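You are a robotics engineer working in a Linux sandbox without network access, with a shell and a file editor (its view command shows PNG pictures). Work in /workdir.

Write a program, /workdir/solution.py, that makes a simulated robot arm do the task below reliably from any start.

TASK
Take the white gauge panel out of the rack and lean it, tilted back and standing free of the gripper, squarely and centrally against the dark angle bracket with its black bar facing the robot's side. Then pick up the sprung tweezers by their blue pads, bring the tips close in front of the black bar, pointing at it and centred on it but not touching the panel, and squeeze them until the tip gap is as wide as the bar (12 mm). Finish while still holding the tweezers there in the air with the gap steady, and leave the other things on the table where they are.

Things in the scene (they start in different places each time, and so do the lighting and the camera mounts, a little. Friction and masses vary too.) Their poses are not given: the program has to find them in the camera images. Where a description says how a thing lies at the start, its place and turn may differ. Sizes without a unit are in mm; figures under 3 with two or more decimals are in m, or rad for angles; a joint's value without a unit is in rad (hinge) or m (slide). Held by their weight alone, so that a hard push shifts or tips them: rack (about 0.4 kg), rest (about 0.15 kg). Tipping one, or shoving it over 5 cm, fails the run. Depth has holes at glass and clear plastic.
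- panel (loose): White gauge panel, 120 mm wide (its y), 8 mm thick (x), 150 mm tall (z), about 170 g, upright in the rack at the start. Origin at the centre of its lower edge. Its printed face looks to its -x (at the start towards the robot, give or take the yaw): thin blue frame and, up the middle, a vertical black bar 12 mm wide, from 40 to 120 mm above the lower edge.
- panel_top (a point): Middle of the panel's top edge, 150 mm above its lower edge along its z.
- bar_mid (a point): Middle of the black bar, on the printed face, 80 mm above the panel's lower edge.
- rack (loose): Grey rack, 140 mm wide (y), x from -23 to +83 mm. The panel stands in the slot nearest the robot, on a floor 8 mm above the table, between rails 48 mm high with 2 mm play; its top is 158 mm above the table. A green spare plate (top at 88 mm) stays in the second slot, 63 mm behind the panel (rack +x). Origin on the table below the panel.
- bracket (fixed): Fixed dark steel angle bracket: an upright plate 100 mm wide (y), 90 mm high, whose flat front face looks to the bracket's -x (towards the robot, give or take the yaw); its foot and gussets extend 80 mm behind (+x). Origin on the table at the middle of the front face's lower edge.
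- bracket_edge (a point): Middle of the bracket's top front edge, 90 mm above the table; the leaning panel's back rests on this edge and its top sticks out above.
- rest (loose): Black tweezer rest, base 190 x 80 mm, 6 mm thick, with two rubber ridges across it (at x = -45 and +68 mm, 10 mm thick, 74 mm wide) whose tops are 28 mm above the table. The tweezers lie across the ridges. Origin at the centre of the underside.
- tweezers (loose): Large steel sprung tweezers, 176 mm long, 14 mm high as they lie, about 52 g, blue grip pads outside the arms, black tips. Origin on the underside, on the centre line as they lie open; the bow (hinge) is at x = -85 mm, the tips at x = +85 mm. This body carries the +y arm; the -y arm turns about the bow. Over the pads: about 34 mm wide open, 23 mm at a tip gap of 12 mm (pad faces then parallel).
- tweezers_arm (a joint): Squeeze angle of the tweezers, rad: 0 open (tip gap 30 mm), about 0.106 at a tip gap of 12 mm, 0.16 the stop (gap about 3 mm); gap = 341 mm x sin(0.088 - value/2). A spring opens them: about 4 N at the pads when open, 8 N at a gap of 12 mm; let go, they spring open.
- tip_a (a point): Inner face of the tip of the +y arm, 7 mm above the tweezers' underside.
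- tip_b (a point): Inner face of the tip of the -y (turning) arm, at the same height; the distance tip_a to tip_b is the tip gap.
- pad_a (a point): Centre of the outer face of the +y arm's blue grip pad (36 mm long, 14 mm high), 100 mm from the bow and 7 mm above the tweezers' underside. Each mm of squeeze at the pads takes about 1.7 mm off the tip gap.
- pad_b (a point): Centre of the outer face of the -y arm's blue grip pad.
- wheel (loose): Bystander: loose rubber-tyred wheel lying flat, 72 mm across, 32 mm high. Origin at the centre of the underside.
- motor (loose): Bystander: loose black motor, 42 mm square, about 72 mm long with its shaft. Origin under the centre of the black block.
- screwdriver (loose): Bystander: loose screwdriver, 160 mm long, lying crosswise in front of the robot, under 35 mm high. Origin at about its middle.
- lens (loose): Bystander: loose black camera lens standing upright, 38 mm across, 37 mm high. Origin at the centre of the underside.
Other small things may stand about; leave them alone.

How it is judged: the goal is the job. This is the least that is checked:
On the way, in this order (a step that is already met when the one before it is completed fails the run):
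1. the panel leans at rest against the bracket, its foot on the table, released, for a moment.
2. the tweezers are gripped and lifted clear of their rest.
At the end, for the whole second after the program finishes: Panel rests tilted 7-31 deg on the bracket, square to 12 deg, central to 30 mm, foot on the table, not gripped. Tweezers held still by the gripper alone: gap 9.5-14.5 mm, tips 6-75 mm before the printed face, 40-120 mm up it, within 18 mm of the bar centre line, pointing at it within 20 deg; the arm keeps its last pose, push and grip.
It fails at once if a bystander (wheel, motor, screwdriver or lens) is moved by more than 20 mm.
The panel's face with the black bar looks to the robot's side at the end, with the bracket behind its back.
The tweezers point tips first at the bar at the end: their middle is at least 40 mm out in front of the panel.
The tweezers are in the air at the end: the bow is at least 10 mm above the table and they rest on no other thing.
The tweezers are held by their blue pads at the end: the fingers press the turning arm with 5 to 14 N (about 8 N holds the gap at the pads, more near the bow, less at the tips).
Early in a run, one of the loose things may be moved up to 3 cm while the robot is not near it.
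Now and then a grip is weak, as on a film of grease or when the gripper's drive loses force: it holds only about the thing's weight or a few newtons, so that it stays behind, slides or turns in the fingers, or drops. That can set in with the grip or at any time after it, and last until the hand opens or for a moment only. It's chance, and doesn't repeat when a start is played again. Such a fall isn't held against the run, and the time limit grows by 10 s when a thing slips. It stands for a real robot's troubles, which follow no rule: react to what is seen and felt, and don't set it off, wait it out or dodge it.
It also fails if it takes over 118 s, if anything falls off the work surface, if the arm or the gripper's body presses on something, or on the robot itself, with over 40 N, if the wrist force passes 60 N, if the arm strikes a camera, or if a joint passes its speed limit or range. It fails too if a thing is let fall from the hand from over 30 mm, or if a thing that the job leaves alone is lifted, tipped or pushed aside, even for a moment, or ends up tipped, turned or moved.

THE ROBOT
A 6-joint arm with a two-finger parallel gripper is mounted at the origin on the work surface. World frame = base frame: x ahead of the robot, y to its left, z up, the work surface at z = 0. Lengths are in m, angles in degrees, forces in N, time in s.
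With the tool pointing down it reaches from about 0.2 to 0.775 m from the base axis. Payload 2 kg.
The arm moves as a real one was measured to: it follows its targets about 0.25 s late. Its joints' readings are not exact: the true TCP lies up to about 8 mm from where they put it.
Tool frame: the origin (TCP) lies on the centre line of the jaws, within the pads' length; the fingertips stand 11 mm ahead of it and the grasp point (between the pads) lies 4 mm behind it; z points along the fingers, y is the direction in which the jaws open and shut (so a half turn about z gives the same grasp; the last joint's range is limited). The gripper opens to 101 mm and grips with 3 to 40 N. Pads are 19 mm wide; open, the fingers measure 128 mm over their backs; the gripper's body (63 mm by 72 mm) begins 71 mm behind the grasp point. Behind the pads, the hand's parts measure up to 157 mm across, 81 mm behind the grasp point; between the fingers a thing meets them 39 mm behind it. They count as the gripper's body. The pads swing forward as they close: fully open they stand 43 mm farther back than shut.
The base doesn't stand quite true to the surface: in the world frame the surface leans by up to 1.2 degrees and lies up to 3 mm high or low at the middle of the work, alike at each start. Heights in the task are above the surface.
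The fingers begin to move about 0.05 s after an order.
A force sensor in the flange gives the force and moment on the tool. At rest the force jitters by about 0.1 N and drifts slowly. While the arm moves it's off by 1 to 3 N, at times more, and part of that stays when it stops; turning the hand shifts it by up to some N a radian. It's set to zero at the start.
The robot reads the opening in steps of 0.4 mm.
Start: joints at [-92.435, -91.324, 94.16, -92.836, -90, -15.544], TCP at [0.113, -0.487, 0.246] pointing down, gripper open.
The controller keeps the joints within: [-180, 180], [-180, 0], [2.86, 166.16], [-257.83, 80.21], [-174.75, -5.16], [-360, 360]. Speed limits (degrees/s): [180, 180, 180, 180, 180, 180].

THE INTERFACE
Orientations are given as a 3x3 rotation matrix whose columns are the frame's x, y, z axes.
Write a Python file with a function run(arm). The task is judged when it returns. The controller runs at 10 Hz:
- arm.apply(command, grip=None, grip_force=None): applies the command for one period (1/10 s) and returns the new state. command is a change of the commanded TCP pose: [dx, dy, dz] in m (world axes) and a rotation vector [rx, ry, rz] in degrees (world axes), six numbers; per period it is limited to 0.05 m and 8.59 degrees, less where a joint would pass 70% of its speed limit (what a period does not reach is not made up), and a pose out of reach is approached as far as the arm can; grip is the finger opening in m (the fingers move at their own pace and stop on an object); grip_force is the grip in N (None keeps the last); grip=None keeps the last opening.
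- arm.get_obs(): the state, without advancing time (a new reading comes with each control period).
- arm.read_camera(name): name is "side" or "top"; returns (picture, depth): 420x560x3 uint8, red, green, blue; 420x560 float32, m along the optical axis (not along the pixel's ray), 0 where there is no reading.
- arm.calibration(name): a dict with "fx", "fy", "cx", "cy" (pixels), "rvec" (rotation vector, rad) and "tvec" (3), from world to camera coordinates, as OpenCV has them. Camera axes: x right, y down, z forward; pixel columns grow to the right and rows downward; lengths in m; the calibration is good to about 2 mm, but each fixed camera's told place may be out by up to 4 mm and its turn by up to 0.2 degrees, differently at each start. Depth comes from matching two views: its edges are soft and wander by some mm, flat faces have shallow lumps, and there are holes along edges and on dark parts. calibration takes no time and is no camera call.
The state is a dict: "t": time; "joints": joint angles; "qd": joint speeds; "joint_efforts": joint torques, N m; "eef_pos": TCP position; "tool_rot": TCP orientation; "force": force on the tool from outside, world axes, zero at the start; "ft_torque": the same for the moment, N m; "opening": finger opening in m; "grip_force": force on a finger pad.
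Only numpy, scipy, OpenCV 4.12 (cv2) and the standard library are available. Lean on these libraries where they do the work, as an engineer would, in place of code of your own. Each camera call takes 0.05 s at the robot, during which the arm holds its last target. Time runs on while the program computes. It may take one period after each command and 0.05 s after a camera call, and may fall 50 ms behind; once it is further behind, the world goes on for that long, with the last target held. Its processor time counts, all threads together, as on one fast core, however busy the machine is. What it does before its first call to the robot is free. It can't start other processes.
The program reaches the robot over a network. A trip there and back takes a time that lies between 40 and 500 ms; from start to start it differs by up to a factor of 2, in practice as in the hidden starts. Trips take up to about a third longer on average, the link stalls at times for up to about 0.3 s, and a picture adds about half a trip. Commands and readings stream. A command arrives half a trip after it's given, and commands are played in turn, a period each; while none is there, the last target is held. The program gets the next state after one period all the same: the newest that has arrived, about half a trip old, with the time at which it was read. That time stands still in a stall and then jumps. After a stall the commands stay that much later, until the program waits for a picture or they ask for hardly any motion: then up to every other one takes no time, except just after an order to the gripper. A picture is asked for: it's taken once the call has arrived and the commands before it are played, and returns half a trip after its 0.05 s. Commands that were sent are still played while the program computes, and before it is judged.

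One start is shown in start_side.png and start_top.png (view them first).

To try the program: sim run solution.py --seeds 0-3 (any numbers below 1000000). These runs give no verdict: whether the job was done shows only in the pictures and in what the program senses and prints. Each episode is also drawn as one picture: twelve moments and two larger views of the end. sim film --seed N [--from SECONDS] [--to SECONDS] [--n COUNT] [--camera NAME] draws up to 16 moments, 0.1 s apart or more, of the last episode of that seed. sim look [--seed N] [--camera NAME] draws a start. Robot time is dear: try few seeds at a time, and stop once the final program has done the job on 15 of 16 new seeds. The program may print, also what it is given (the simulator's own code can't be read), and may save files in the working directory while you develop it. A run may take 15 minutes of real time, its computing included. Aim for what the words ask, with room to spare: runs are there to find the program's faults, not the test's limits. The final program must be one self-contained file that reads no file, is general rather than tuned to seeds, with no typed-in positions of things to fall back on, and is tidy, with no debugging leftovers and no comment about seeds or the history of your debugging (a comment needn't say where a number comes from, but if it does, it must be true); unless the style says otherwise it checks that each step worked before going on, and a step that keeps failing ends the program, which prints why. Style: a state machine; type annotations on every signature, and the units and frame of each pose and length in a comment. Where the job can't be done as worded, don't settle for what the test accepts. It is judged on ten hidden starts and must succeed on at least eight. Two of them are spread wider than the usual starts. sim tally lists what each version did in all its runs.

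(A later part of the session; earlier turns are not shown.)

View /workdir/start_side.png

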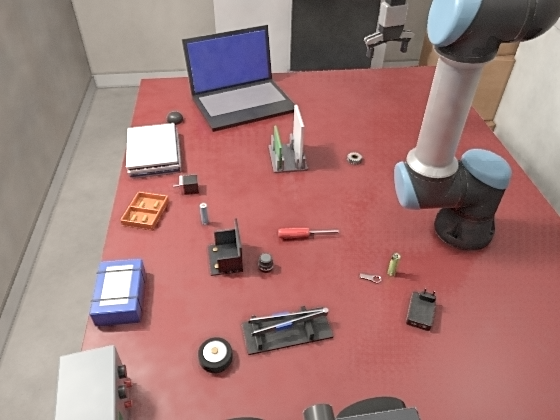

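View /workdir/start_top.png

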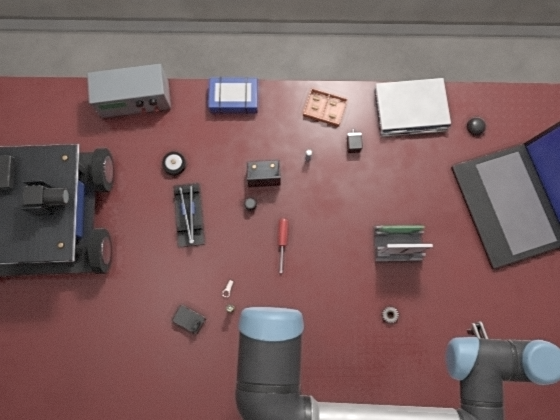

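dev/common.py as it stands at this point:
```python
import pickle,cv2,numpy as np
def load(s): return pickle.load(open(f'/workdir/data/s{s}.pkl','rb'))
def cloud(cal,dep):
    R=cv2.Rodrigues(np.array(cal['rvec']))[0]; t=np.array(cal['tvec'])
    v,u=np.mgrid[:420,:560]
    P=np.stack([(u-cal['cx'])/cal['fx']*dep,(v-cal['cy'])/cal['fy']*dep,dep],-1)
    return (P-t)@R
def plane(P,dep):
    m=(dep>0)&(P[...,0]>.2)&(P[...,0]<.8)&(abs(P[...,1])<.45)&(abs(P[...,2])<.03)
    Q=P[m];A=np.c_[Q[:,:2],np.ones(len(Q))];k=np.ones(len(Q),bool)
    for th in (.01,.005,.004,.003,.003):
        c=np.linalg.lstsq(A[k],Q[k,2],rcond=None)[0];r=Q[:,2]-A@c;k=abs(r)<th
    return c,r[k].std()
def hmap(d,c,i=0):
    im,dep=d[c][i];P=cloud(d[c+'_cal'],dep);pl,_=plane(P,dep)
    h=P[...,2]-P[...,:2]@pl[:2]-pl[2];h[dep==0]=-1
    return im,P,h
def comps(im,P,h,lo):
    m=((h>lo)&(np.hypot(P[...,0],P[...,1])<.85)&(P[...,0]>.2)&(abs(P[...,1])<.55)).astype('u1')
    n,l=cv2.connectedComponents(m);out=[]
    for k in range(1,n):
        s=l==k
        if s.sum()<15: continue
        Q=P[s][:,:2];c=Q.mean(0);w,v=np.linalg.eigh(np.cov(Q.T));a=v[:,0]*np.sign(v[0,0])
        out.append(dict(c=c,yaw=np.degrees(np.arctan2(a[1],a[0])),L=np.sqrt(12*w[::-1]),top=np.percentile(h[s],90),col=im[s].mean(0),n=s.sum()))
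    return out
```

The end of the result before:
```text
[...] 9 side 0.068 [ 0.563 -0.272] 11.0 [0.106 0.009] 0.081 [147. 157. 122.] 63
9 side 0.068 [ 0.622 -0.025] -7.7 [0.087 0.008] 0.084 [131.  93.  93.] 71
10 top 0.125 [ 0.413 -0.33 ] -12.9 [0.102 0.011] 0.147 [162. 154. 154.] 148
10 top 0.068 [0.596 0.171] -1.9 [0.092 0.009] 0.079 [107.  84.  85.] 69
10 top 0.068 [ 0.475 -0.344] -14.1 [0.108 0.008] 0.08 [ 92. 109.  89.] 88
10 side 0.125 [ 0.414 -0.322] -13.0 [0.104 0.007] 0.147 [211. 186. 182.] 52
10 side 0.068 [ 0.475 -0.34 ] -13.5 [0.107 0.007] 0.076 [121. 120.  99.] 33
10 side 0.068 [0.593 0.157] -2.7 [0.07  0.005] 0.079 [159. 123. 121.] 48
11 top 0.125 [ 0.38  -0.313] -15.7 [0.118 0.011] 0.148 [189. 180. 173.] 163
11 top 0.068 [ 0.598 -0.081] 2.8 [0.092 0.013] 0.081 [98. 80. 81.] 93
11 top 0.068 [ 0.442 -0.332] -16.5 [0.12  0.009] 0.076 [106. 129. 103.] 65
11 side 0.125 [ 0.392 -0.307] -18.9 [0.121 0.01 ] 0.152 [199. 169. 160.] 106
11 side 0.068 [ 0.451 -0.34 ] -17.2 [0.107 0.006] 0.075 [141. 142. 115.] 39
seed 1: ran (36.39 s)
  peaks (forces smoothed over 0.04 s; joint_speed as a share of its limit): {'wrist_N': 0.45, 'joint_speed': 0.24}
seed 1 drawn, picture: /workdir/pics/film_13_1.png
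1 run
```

```bash
cd /workdir; cp data/ex.pkl data/ex1.pkl; cat > dev/v3.py <<'E'
from common import *
np.set_printoptions(precision=2,suppress=True,linewidth=200)
d=pickle.load(open('data/ex1.pkl','rb'))
for i,(p,R,g,o) in enumerate(d['log']):
    if i<52 or i%4==0: print(i,round(o['t'],2),p*1e3,(o['eef_pos']-p)*1e3,g,round(o['opening']*1e3,1),round(o['grip_force'],1),o['force'])
for c in ('side','top'):
  cal=d[c+'_cal'];T=[]
  for s in d['shots']:
    o=s['obs'];uv=cv2.projectPoints(o['eef_pos'][None],cal['rvec'],cal['tvec'],np.array([[cal['fx'],0,cal['cx']],[0,cal['fy'],cal['cy']],[0,0,1]]),None)[0].ravel()
    u,v=uv.round().astype(int);im=cv2.copyMakeBorder(s[c][0],100,100,100,100,0)[v+20:v+130,u+60:u+140,::-1]
    im=cv2.resize(im,None,fx=6,fy=6,interpolation=cv2.INTER_CUBIC);cv2.circle(im,(int((uv[0]-u+40.5)*6),int((uv[1]-v+80.5)*6)),3,(0,255,0),-1);T.append(im)
  cv2.imwrite(f'pics/g_{c}.png',np.vstack([np.hstack(T[:4]),np.hstack(T[4:])]))
E
python3 dev/v3.py
```

View /workdir/pics/g_side.png

View /workdir/pics/film_13_1.png

```text
0 1.03 [ 114.85 -485.5   245.85] [-1.44 -1.46  0.14] 0.05 100.6 0.0 [-0.05 -0.04  0.  ]
1 1.07 [ 119.15 -481.13  245.43] [-5.74 -5.83  0.57] 0.05 100.6 0.0 [ 0.03  0.04 -0.04]
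2 1.23 [ 126.24 -473.92  244.73] [-12.83 -13.04   1.26] 0.05 100.6 0.0 [-0.19 -0.03 -0.11]
3 1.32 [ 136.01 -463.99  243.77] [-22.6  -22.97   2.23] 0.05 100.6 0.0 [-0.02 -0.5   0.56]
4 1.42 [ 148.31 -451.49  242.56] [-34.68 -35.25   3.42] 0.05 94.1 0.0 [ 0.08 -0.2   0.06]
5 1.48 [ 162.94 -436.63  241.12] [-48.72 -49.51   4.78] 0.05 87.6 0.0 [ 0.1  -0.24  0.59]
6 1.63 [ 179.67 -419.63  239.47] [-61.25 -62.25   5.95] 0.05 68.0 0.0 [-0.8   0.55 -0.4 ]
7 1.72 [ 198.24 -400.76  237.64] [-75.25 -76.6    7.39] 0.05 54.5 0.0 [-1.04 -0.61 -0.24]
8 1.83 [ 218.35 -380.32  235.66] [-86.01 -87.75   8.51] 0.05 49.9 0.0 [-0.67  0.01  1.62]
9 1.93 [ 239.69 -358.64  233.56] [-97.56 -99.74   9.71] 0.05 49.9 0.0 [0.79 0.03 0.77]
10 2.03 [ 261.91 -336.05  231.37] [-105.6  -108.28   10.58] 0.05 49.9 0.0 [-0.3   0.77 -0.13]
11 2.11 [ 284.68 -312.91  229.13] [-116.99 -120.16   11.76] 0.05 49.9 0.0 [-0.71  0.34 -0.03]
12 2.22 [ 307.63 -289.59  226.87] [-121.5  -125.22   12.26] 0.05 49.9 0.0 [ 1.17  0.09 -1.13]
13 2.29 [ 330.4  -266.45  224.62] [-130.27 -134.49   13.16] 0.05 49.9 0.0 [1.62 0.99 1.1 ]
14 2.43 [ 352.63 -243.86  222.44] [-123.85 -128.61   12.54] 0.05 49.9 0.0 [-1.18 -1.66 -0.18]
15 2.53 [ 373.97 -222.18  220.33] [-123.67 -128.82   12.52] 0.05 49.9 0.0 [-0.96  1.56  0.23]
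16 2.61 [ 394.08 -201.74  218.35] [-127.17 -132.63   12.84] 0.05 49.9 0.0 [-0.42  0.5   1.93]
17 2.71 [ 412.65 -182.87  216.53] [-123.27 -128.9    12.43] 0.05 49.9 0.0 [ 0.4  -1.75  0.76]
18 2.83 [ 429.38 -165.87  214.88] [-111.87 -117.46   11.29] 0.05 49.9 0.0 [0.27 0.16 0.65]
19 2.93 [ 444.01 -151.01  213.44] [-104.46 -109.87   10.53] 0.05 49.9 0.0 [-0.92  0.48  1.72]
20 3.03 [ 456.3  -138.51  212.23] [ -95.99 -101.01    9.71] 0.05 49.9 0.0 [ 1.06 -0.32 -0.68]
21 3.08 [ 466.08 -128.58  211.26] [ -95.7  -100.59    9.69] 0.05 49.9 0.0 [-0.56 -0.02 -1.64]
22 3.17 [ 473.17 -121.37  210.57] [-86.52 -91.03   8.8 ] 0.05 49.9 0.0 [-0.16  0.5   0.24]
23 3.33 [ 477.47 -117.    210.14] [-60.96 -64.49   6.3 ] 0.05 49.9 0.0 [-1.23  0.47 -1.73]
24 3.44 [ 478.91 -115.54  210.  ] [-45.57 -48.37   4.76] 0.05 49.9 0.0 [ 0.59 -0.53  2.07]
25 3.52 [ 478.91 -115.54  210.  ] [-35.34 -37.63   3.73] None 49.9 0.0 [-1.91  0.61  0.21]
26 3.63 [ 478.91 -115.54  210.  ] [-21.99 -23.55   2.35] None 49.9 0.0 [ 0.77  0.25 -1.64]
27 3.73 [ 478.91 -115.54  210.  ] [-13.24 -14.26   1.43] None 49.9 0.0 [ 0.91  1.03 -0.76]
28 3.83 [ 478.91 -115.54  210.  ] [-7.14 -7.71  0.76] None 49.9 0.0 [ 0.1   0.7  -0.79]
29 3.94 [ 478.91 -115.54  210.  ] [-3.29 -3.55  0.39] None 49.9 0.0 [ 0.14  0.21 -0.87]
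30 4.03 [ 478.91 -115.54  210.  ] [-1.75 -1.88  0.18] None 49.9 0.0 [-1.07  0.41 -0.41]
31 4.13 [ 478.91 -115.54  210.  ] [-0.75 -0.8   0.07] None 49.9 0.0 [ 0.32  0.45 -0.62]
32 4.21 [ 478.91 -115.54  210.  ] [-0.41 -0.44  0.03] None 49.9 0.0 [ 0.29  0.13 -0.65]
33 4.33 [ 478.91 -115.54  210.  ] [-0.15 -0.16  0.02] None 49.9 0.0 [-0.12  0.47 -0.33]
34 4.43 [ 478.91 -115.54  210.  ] [-0.07 -0.07  0.01] None 49.9 0.0 [-0.3   0.37 -0.52]
35 5.55 [ 478.91 -115.54  210.  ] [ 0. -0.  0.] None 49.9 0.0 [-0.44  0.33 -0.48]
36 5.63 [ 478.91 -115.54  210.  ] [ 0. -0.  0.] 0.0 49.9 0.0 [-0.15  0.41 -0.5 ]
37 5.73 [ 478.91 -115.54  210.  ] [ 0. -0.  0.] 0.0 49.9 0.0 [-0.34  0.3  -0.44]
38 5.84 [ 478.91 -115.54  210.  ] [ 0. -0.  0.] 0.0 49.9 0.0 [-0.14  0.12 -0.47]
39 5.93 [ 478.91 -115.54  210.  ] [ 0. -0.  0.] 0.0 46.8 0.0 [-0.28  0.21 -0.73]
40 6.05 [ 478.91 -115.54  210.  ] [ 0. -0.  0.] 0.0 32.3 0.0 [-0.4   0.52 -0.66]
41 6.14 [ 478.91 -115.54  210.  ] [ 0. -0.  0.] 0.0 20.7 0.0 [-0.61  0.29 -0.53]
42 6.25 [ 478.91 -115.54  210.  ] [ 0. -0.  0.] 0.0 6.9 0.0 [-0.49  0.44 -0.41]
43 6.35 [ 478.91 -115.54  210.  ] [ 0. -0.  0.] 0.0 0.0 0.0 [-0.47  0.15 -0.66]
44 6.43 [ 478.91 -115.54  210.  ] [ 0. -0.  0.] 0.0 -0.0 0.0 [-0.3   0.63 -0.3 ]
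45 6.55 [ 478.91 -115.54  210.  ] [ 0. -0.  0.] 0.0 -0.0 0.0 [-0.4   0.35 -0.49]
46 6.61 [ 478.91 -115.54  210.  ] [ 0. -0.  0.] 0.0 -0.0 0.0 [-0.47  0.39 -0.46]
47 6.74 [ 478.91 -115.54  210.  ] [0. 0. 0.] 0.0 -0.0 0.0 [-0.51  0.33 -0.39]
48 6.83 [ 478.91 -115.54  210.  ] [ 0. -0.  0.] 0.0 -0.0 0.0 [-0.51  0.26 -0.47]
49 6.93 [ 478.91 -115.54  210.  ] [ 0. -0.  0.] 0.0 -0.0 0.0 [-0.59  0.48 -0.57]
50 7.05 [ 478.91 -115.54  210.  ] [ 0. -0.  0.] 0.0 -0.0 0.0 [-0.39  0.18 -0.61]
51 8.16 [ 478.91 -115.54  210.  ] [ 0. -0.  0.] None -0.0 0.0 [-0.31  0.51 -0.47]
52 8.21 [ 478.91 -115.54  210.  ] [ 0. -0.  0.] 0.023 -0.0 0.0 [-0.59  0.33 -0.51]
56 8.66 [ 478.91 -115.54  210.  ] [ 0. -0.  0.] 0.023 12.3 0.0 [-0.55  0.24 -0.29]
60 9.06 [ 478.91 -115.54  210.  ] [ 0. -0.  0.] 0.023 23.0 0.0 [-0.65  0.33 -0.29]
64 10.5 [ 478.91 -115.54  210.  ] [ 0. -0.  0.] None 23.0 0.0 [-0.63  0.29 -0.12]
68 10.9 [ 478.91 -115.54  210.  ] [ 0. -0.  0.] 0.034 23.4 0.0 [-0.42  0.31 -0.04]
72 11.29 [ 478.91 -115.54  210.  ] [ 0. -0.  0.] 0.034 34.2 0.0 [-0.1   0.18 -0.17]
76 11.7 [ 478.91 -115.54  210.  ] [ 0. -0.  0.] 0.034 34.2 0.0 [-0.42  0.13 -0.18]
80 13.12 [ 478.91 -115.54  210.  ] [ 0. -0.  0.] 0.07 34.2 0.0 [-0.2   0.23 -0.16]
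84 13.53 [ 478.91 -115.54  210.  ] [ 0. -0.  0.] 0.07 69.9 0.0 [-0.33  0.35  0.13]
88 13.93 [ 478.91 -115.54  210.  ] [ 0. -0.  0.] 0.07 69.9 0.0 [-0.32  0.47 -0.31]
92 15.36 [ 478.91 -115.54  210.  ] [ 0. -0.  0.] 0.1 69.9 0.0 [-0.35  0.36 -0.25]
96 15.74 [ 478.91 -115.54  210.  ] [ 0. -0.  0.] 0.1 96.0 0.0 [-0.36  0.36 -0.33]
100 16.15 [ 478.91 -115.54  210.  ] [ 0. -0.  0.] 0.1 99.8 0.0 [-0.26  0.43 -0.33]
104 17.59 [ 478.97 -114.67  210.  ] [-0.06 -0.87  0.  ] 0.05 99.8 0.0 [-0.42  0.37 -0.28]
108 17.99 [480.32 -94.4  210.  ] [ -1.4  -21.01   0.  ] 0.05 92.5 0.0 [-0.68  0.33 -0.38]
112 18.37 [483.26 -50.5  210.  ] [ -3.78 -56.85  -0.02] 0.05 49.9 0.0 [ 0.77 -0.21 -0.28]
116 18.8 [487.26   9.43 210.  ] [ -5.31 -82.8   -0.01] 0.05 49.9 0.0 [1.53 0.64 0.4 ]
120 19.21 [491.65  75.03 210.  ] [ -5.86 -94.65   0.01] 0.05 49.9 0.0 [ 0.55  0.08 -0.06]
124 19.61 [495.65 134.97 210.  ] [ -5.49 -91.1    0.03] 0.05 49.9 0.0 [ 0.77  1.66 -0.01]
128 20.01 [498.59 178.86 210.  ] [ -4.26 -71.79   0.05] 0.05 49.9 0.0 [ 0.99  2.19 -0.18]
132 20.41 [499.94 199.14 210.  ] [ -2.35 -40.     0.04] 0.05 49.9 0.0 [ 0.78  3.84 -0.64]
136 20.8 [500.   200.   200.45] [-0.53 -9.41  9.56] 0.05 49.9 0.0 [ 1.47  3.11 -0.15]
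140 21.2 [500.   200.   165.23] [ 0.02 -0.55 42.06] 0.05 49.9 0.0 [ 1.78  4.47 -0.62]
144 21.61 [500.   200.   126.54] [ 0.2   0.01 56.21] 0.05 49.9 0.0 [0.17 3.71 0.75]
148 22.01 [500. 200. 110.] [ 0.24  0.03 33.95] 0.05 49.9 0.0 [ 1.61  4.79 -0.33]
152 22.4 [500. 200. 110.] [ 0.03 -0.    6.14] None 49.9 0.0 [0.95 4.83 0.26]
156 22.79 [500. 200. 110.] [-0.    0.    0.32] None 49.9 0.0 [1.59 4.72 0.62]
160 24.21 [500. 200. 110.] [0. 0. 0.] 0.0 49.9 0.0 [1.42 4.94 0.79]
164 24.62 [500. 200. 110.] [0. 0. 0.] 0.0 32.3 0.0 [1.56 5.06 0.61]
168 25.01 [500. 200. 110.] [0. 0. 0.] 0.0 -0.0 0.0 [1.81 4.97 0.82]
172 25.42 [500. 200. 110.] [0. 0. 0.] 0.0 -0.0 0.0 [1.28 5.15 0.76]
176 26.78 [500.   200.   109.88] [0.   0.   0.12] None -0.0 0.0 [1.64 5.25 0.72]
180 27.22 [500.   200.   107.07] [0.   0.   2.92] None -0.0 0.0 [1.72 4.86 0.68]
184 27.58 [500.   200.   101.56] [0.01 0.   7.44] None -0.0 0.0 [1.05 4.93 0.55]
188 28.02 [500.   200.    95.46] [0.01 0.   9.14] None -0.0 0.0 [1.53 4.66 0.81]
192 28.43 [500.   200.    91.09] [0.01 0.   7.33] None -0.0 0.0 [ 1.06  3.48 -0.03]
196 28.83 [500. 200.  90.] [0.   0.   3.07] None -0.0 0.0 [ 1.47  4.67 -0.08]
200 29.23 [500. 200.  90.] [-0.01 -0.    0.37] None -0.0 0.0 [ 1.39  5.29 -0.06]
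204 29.57 [500. 200.  90.] [0.   0.   0.03] None -0.0 0.0 [1.63 4.94 0.5 ]
208 30.02 [500.   200.    90.28] [ 0.    0.   -0.28] None -0.0 0.0 [1.4  4.67 0.29]
212 30.43 [500.   200.    91.47] [ 0.   0.  -1.4] None -0.0 0.0 [1.8  4.85 0.21]
216 30.83 [500.   200.    93.51] [-0.01 -0.   -2.68] None -0.0 0.0 [1.77 4.79 0.17]
220 31.23 [500.   200.    96.17] [ 0.    0.   -3.71] None -0.0 0.0 [ 1.1   4.68 -0.09]
224 31.61 [500.   200.    99.22] [ 0.    0.   -4.56] None -0.0 0.0 [ 0.68  4.09 -0.07]
228 32.03 [500.   200.   102.33] [ 0.01  0.   -4.64] None -0.0 0.0 [ 1.11  4.49 -0.48]
232 32.43 [500.   200.   105.22] [ 0.    0.   -4.43] None -0.0 0.0 [ 0.78  5.12 -0.25]
236 32.8 [500.  200.  107.6] [ 0.    0.   -4.04] None -0.0 0.0 [ 0.84  4.78 -0.18]
240 33.23 [500.   200.   109.24] [ 0.    0.   -2.83] None -0.0 0.0 [0.82 4.18 0.23]
244 33.61 [500.   200.   109.97] [ 0.   0.  -1.6] None -0.0 0.0 [ 0.38  4.35 -0.31]
248 34.02 [500. 200. 110.] [ 0.02  0.   -0.37] None -0.0 0.0 [ 1.15  4.15 -0.87]
252 34.42 [500. 200. 110.] [ 0.    0.   -0.03] None -0.0 0.0 [ 1.06  4.25 -0.49]
```

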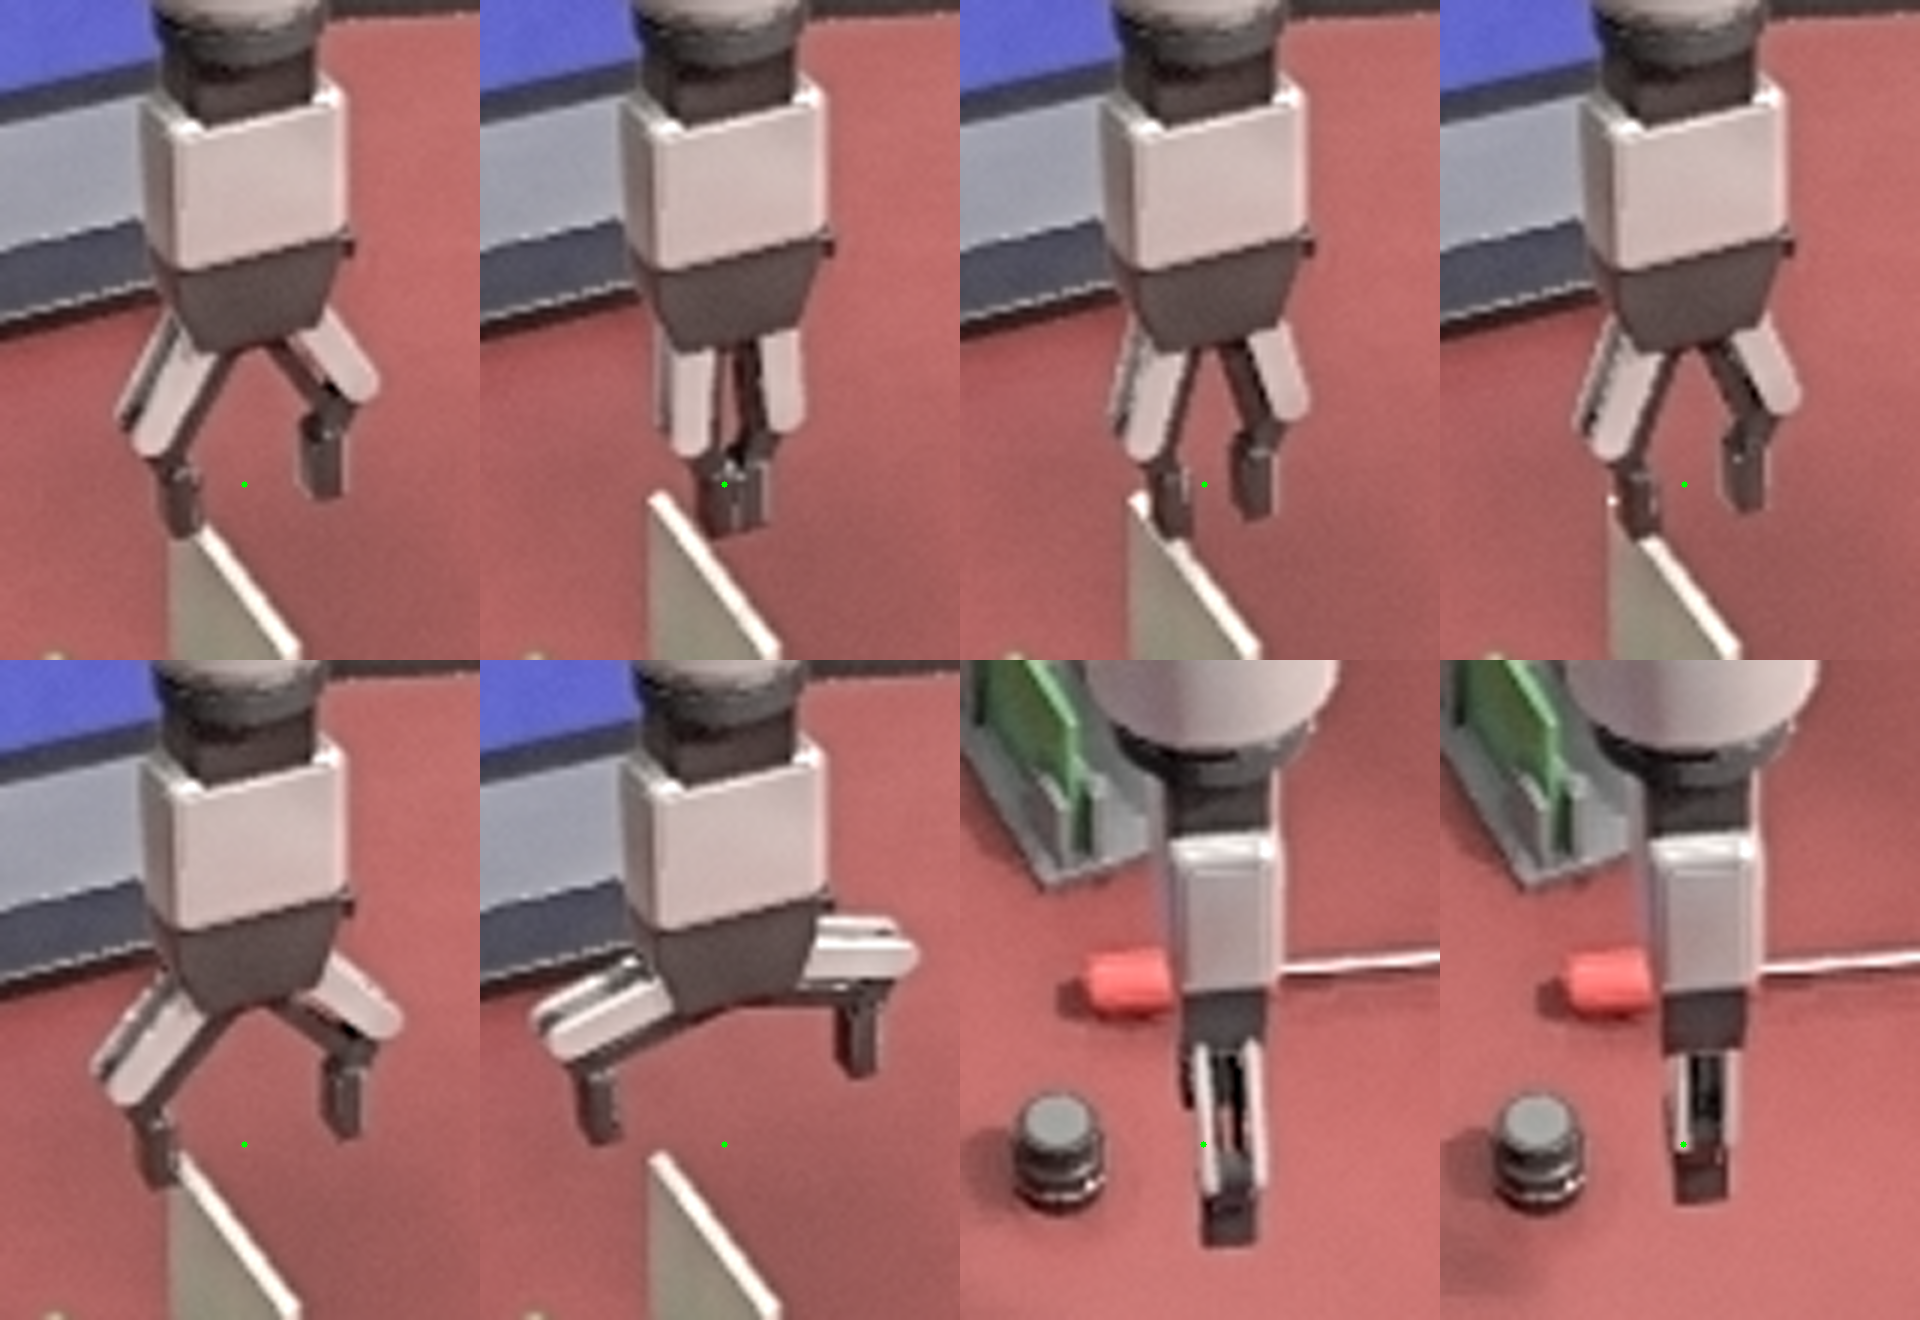

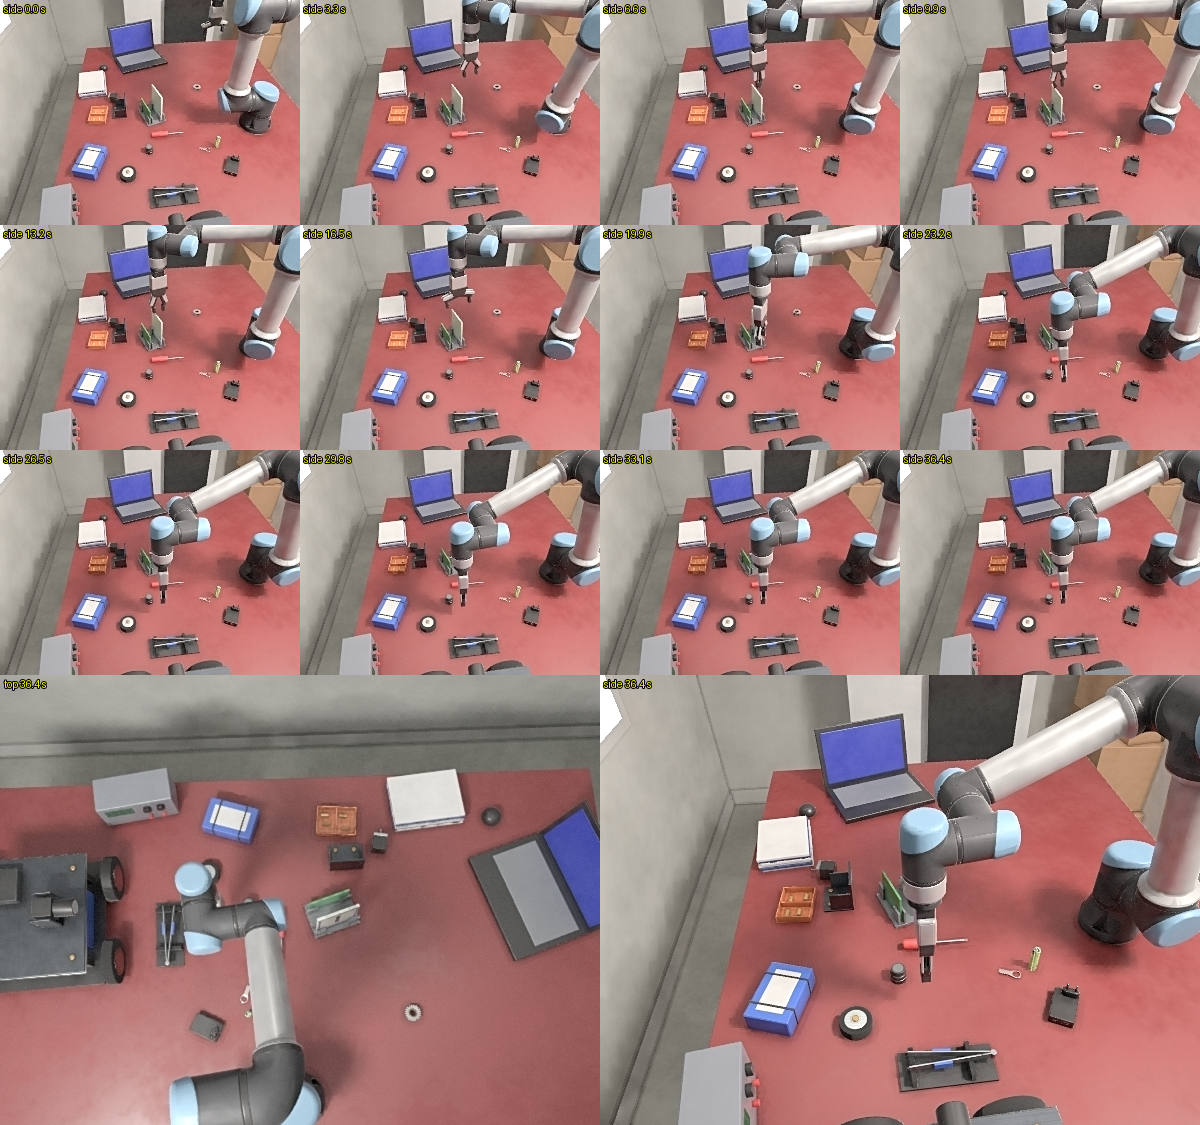

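```bash
cd /workdir; mv data/s0.pkl data/t; mv data/s1.pkl data/s0.pkl; mv data/t data/s1.pkl
cat > dev/v4.py <<'E'
from common import *
d=pickle.load(open('data/ex1.pkl','rb'));cal=d['side_cal']
K=np.array([[cal['fx'],0,cal['cx']],[0,cal['fy'],cal['cy']],[0,0,1]])
T=[]
for i,ax,other in ((0,1,.0),(1,1,0),(5,1,0),(6,0,0)):
    s=d['shots'][i];o=s['obs'];P=(cloud(cal,s['side'][1])-o['eef_pos'])@o['tool_rot']
    print(i,o['tool_rot'].round(2))
    m=(abs(P[...,0])<.06)&(abs(P[...,1])<.08)&(P[...,2]>-.17)&(P[...,2]<.02)
    Q=P[m]*1e3;C=s['side'][0][m];row=[]
    for a in (1,0):
        im=np.full((800,480,3),(60,120,60),'u1')
        for g in range(-160,21,10):
            cv2.line(im,(0,int((g+175)*4)),(480,int((g+175)*4)),(90,150,90));cv2.putText(im,str(g),(0,int((g+175)*4)),0,.4,(0,255,255))
        for g in range(-60,61,10): cv2.line(im,(240+g*4,0),(240+g*4,800),(90,150,90) if g else (0,255,255))
        for q,c in zip(Q,C): cv2.circle(im,(int(240+q[a]*4),int((q[2]+175)*4)),3,tuple(int(x) for x in c[::-1]),-1)
        row.append(im)
    T.append(np.vstack(row))
cv2.imwrite('pics/g_pts.png',np.hstack(T))
E
python3 dev/v4.py >/dev/null
for s in $(seq 12 41); do sim look --seed $s --camera top | awk '{print $2}'; done > /tmp/l.txt
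python3 -c "
import cv2,numpy as np
ims=[cv2.imread(f.strip())[80:340,70:470] for f in open('/tmp/l.txt')]
cv2.imwrite('pics/m2.png',np.vstack([np.hstack(ims[i*5:i*5+5]) for i in range(6)]))"
```

View /workdir/pics/g_pts.png

View /workdir/pics/m2.png

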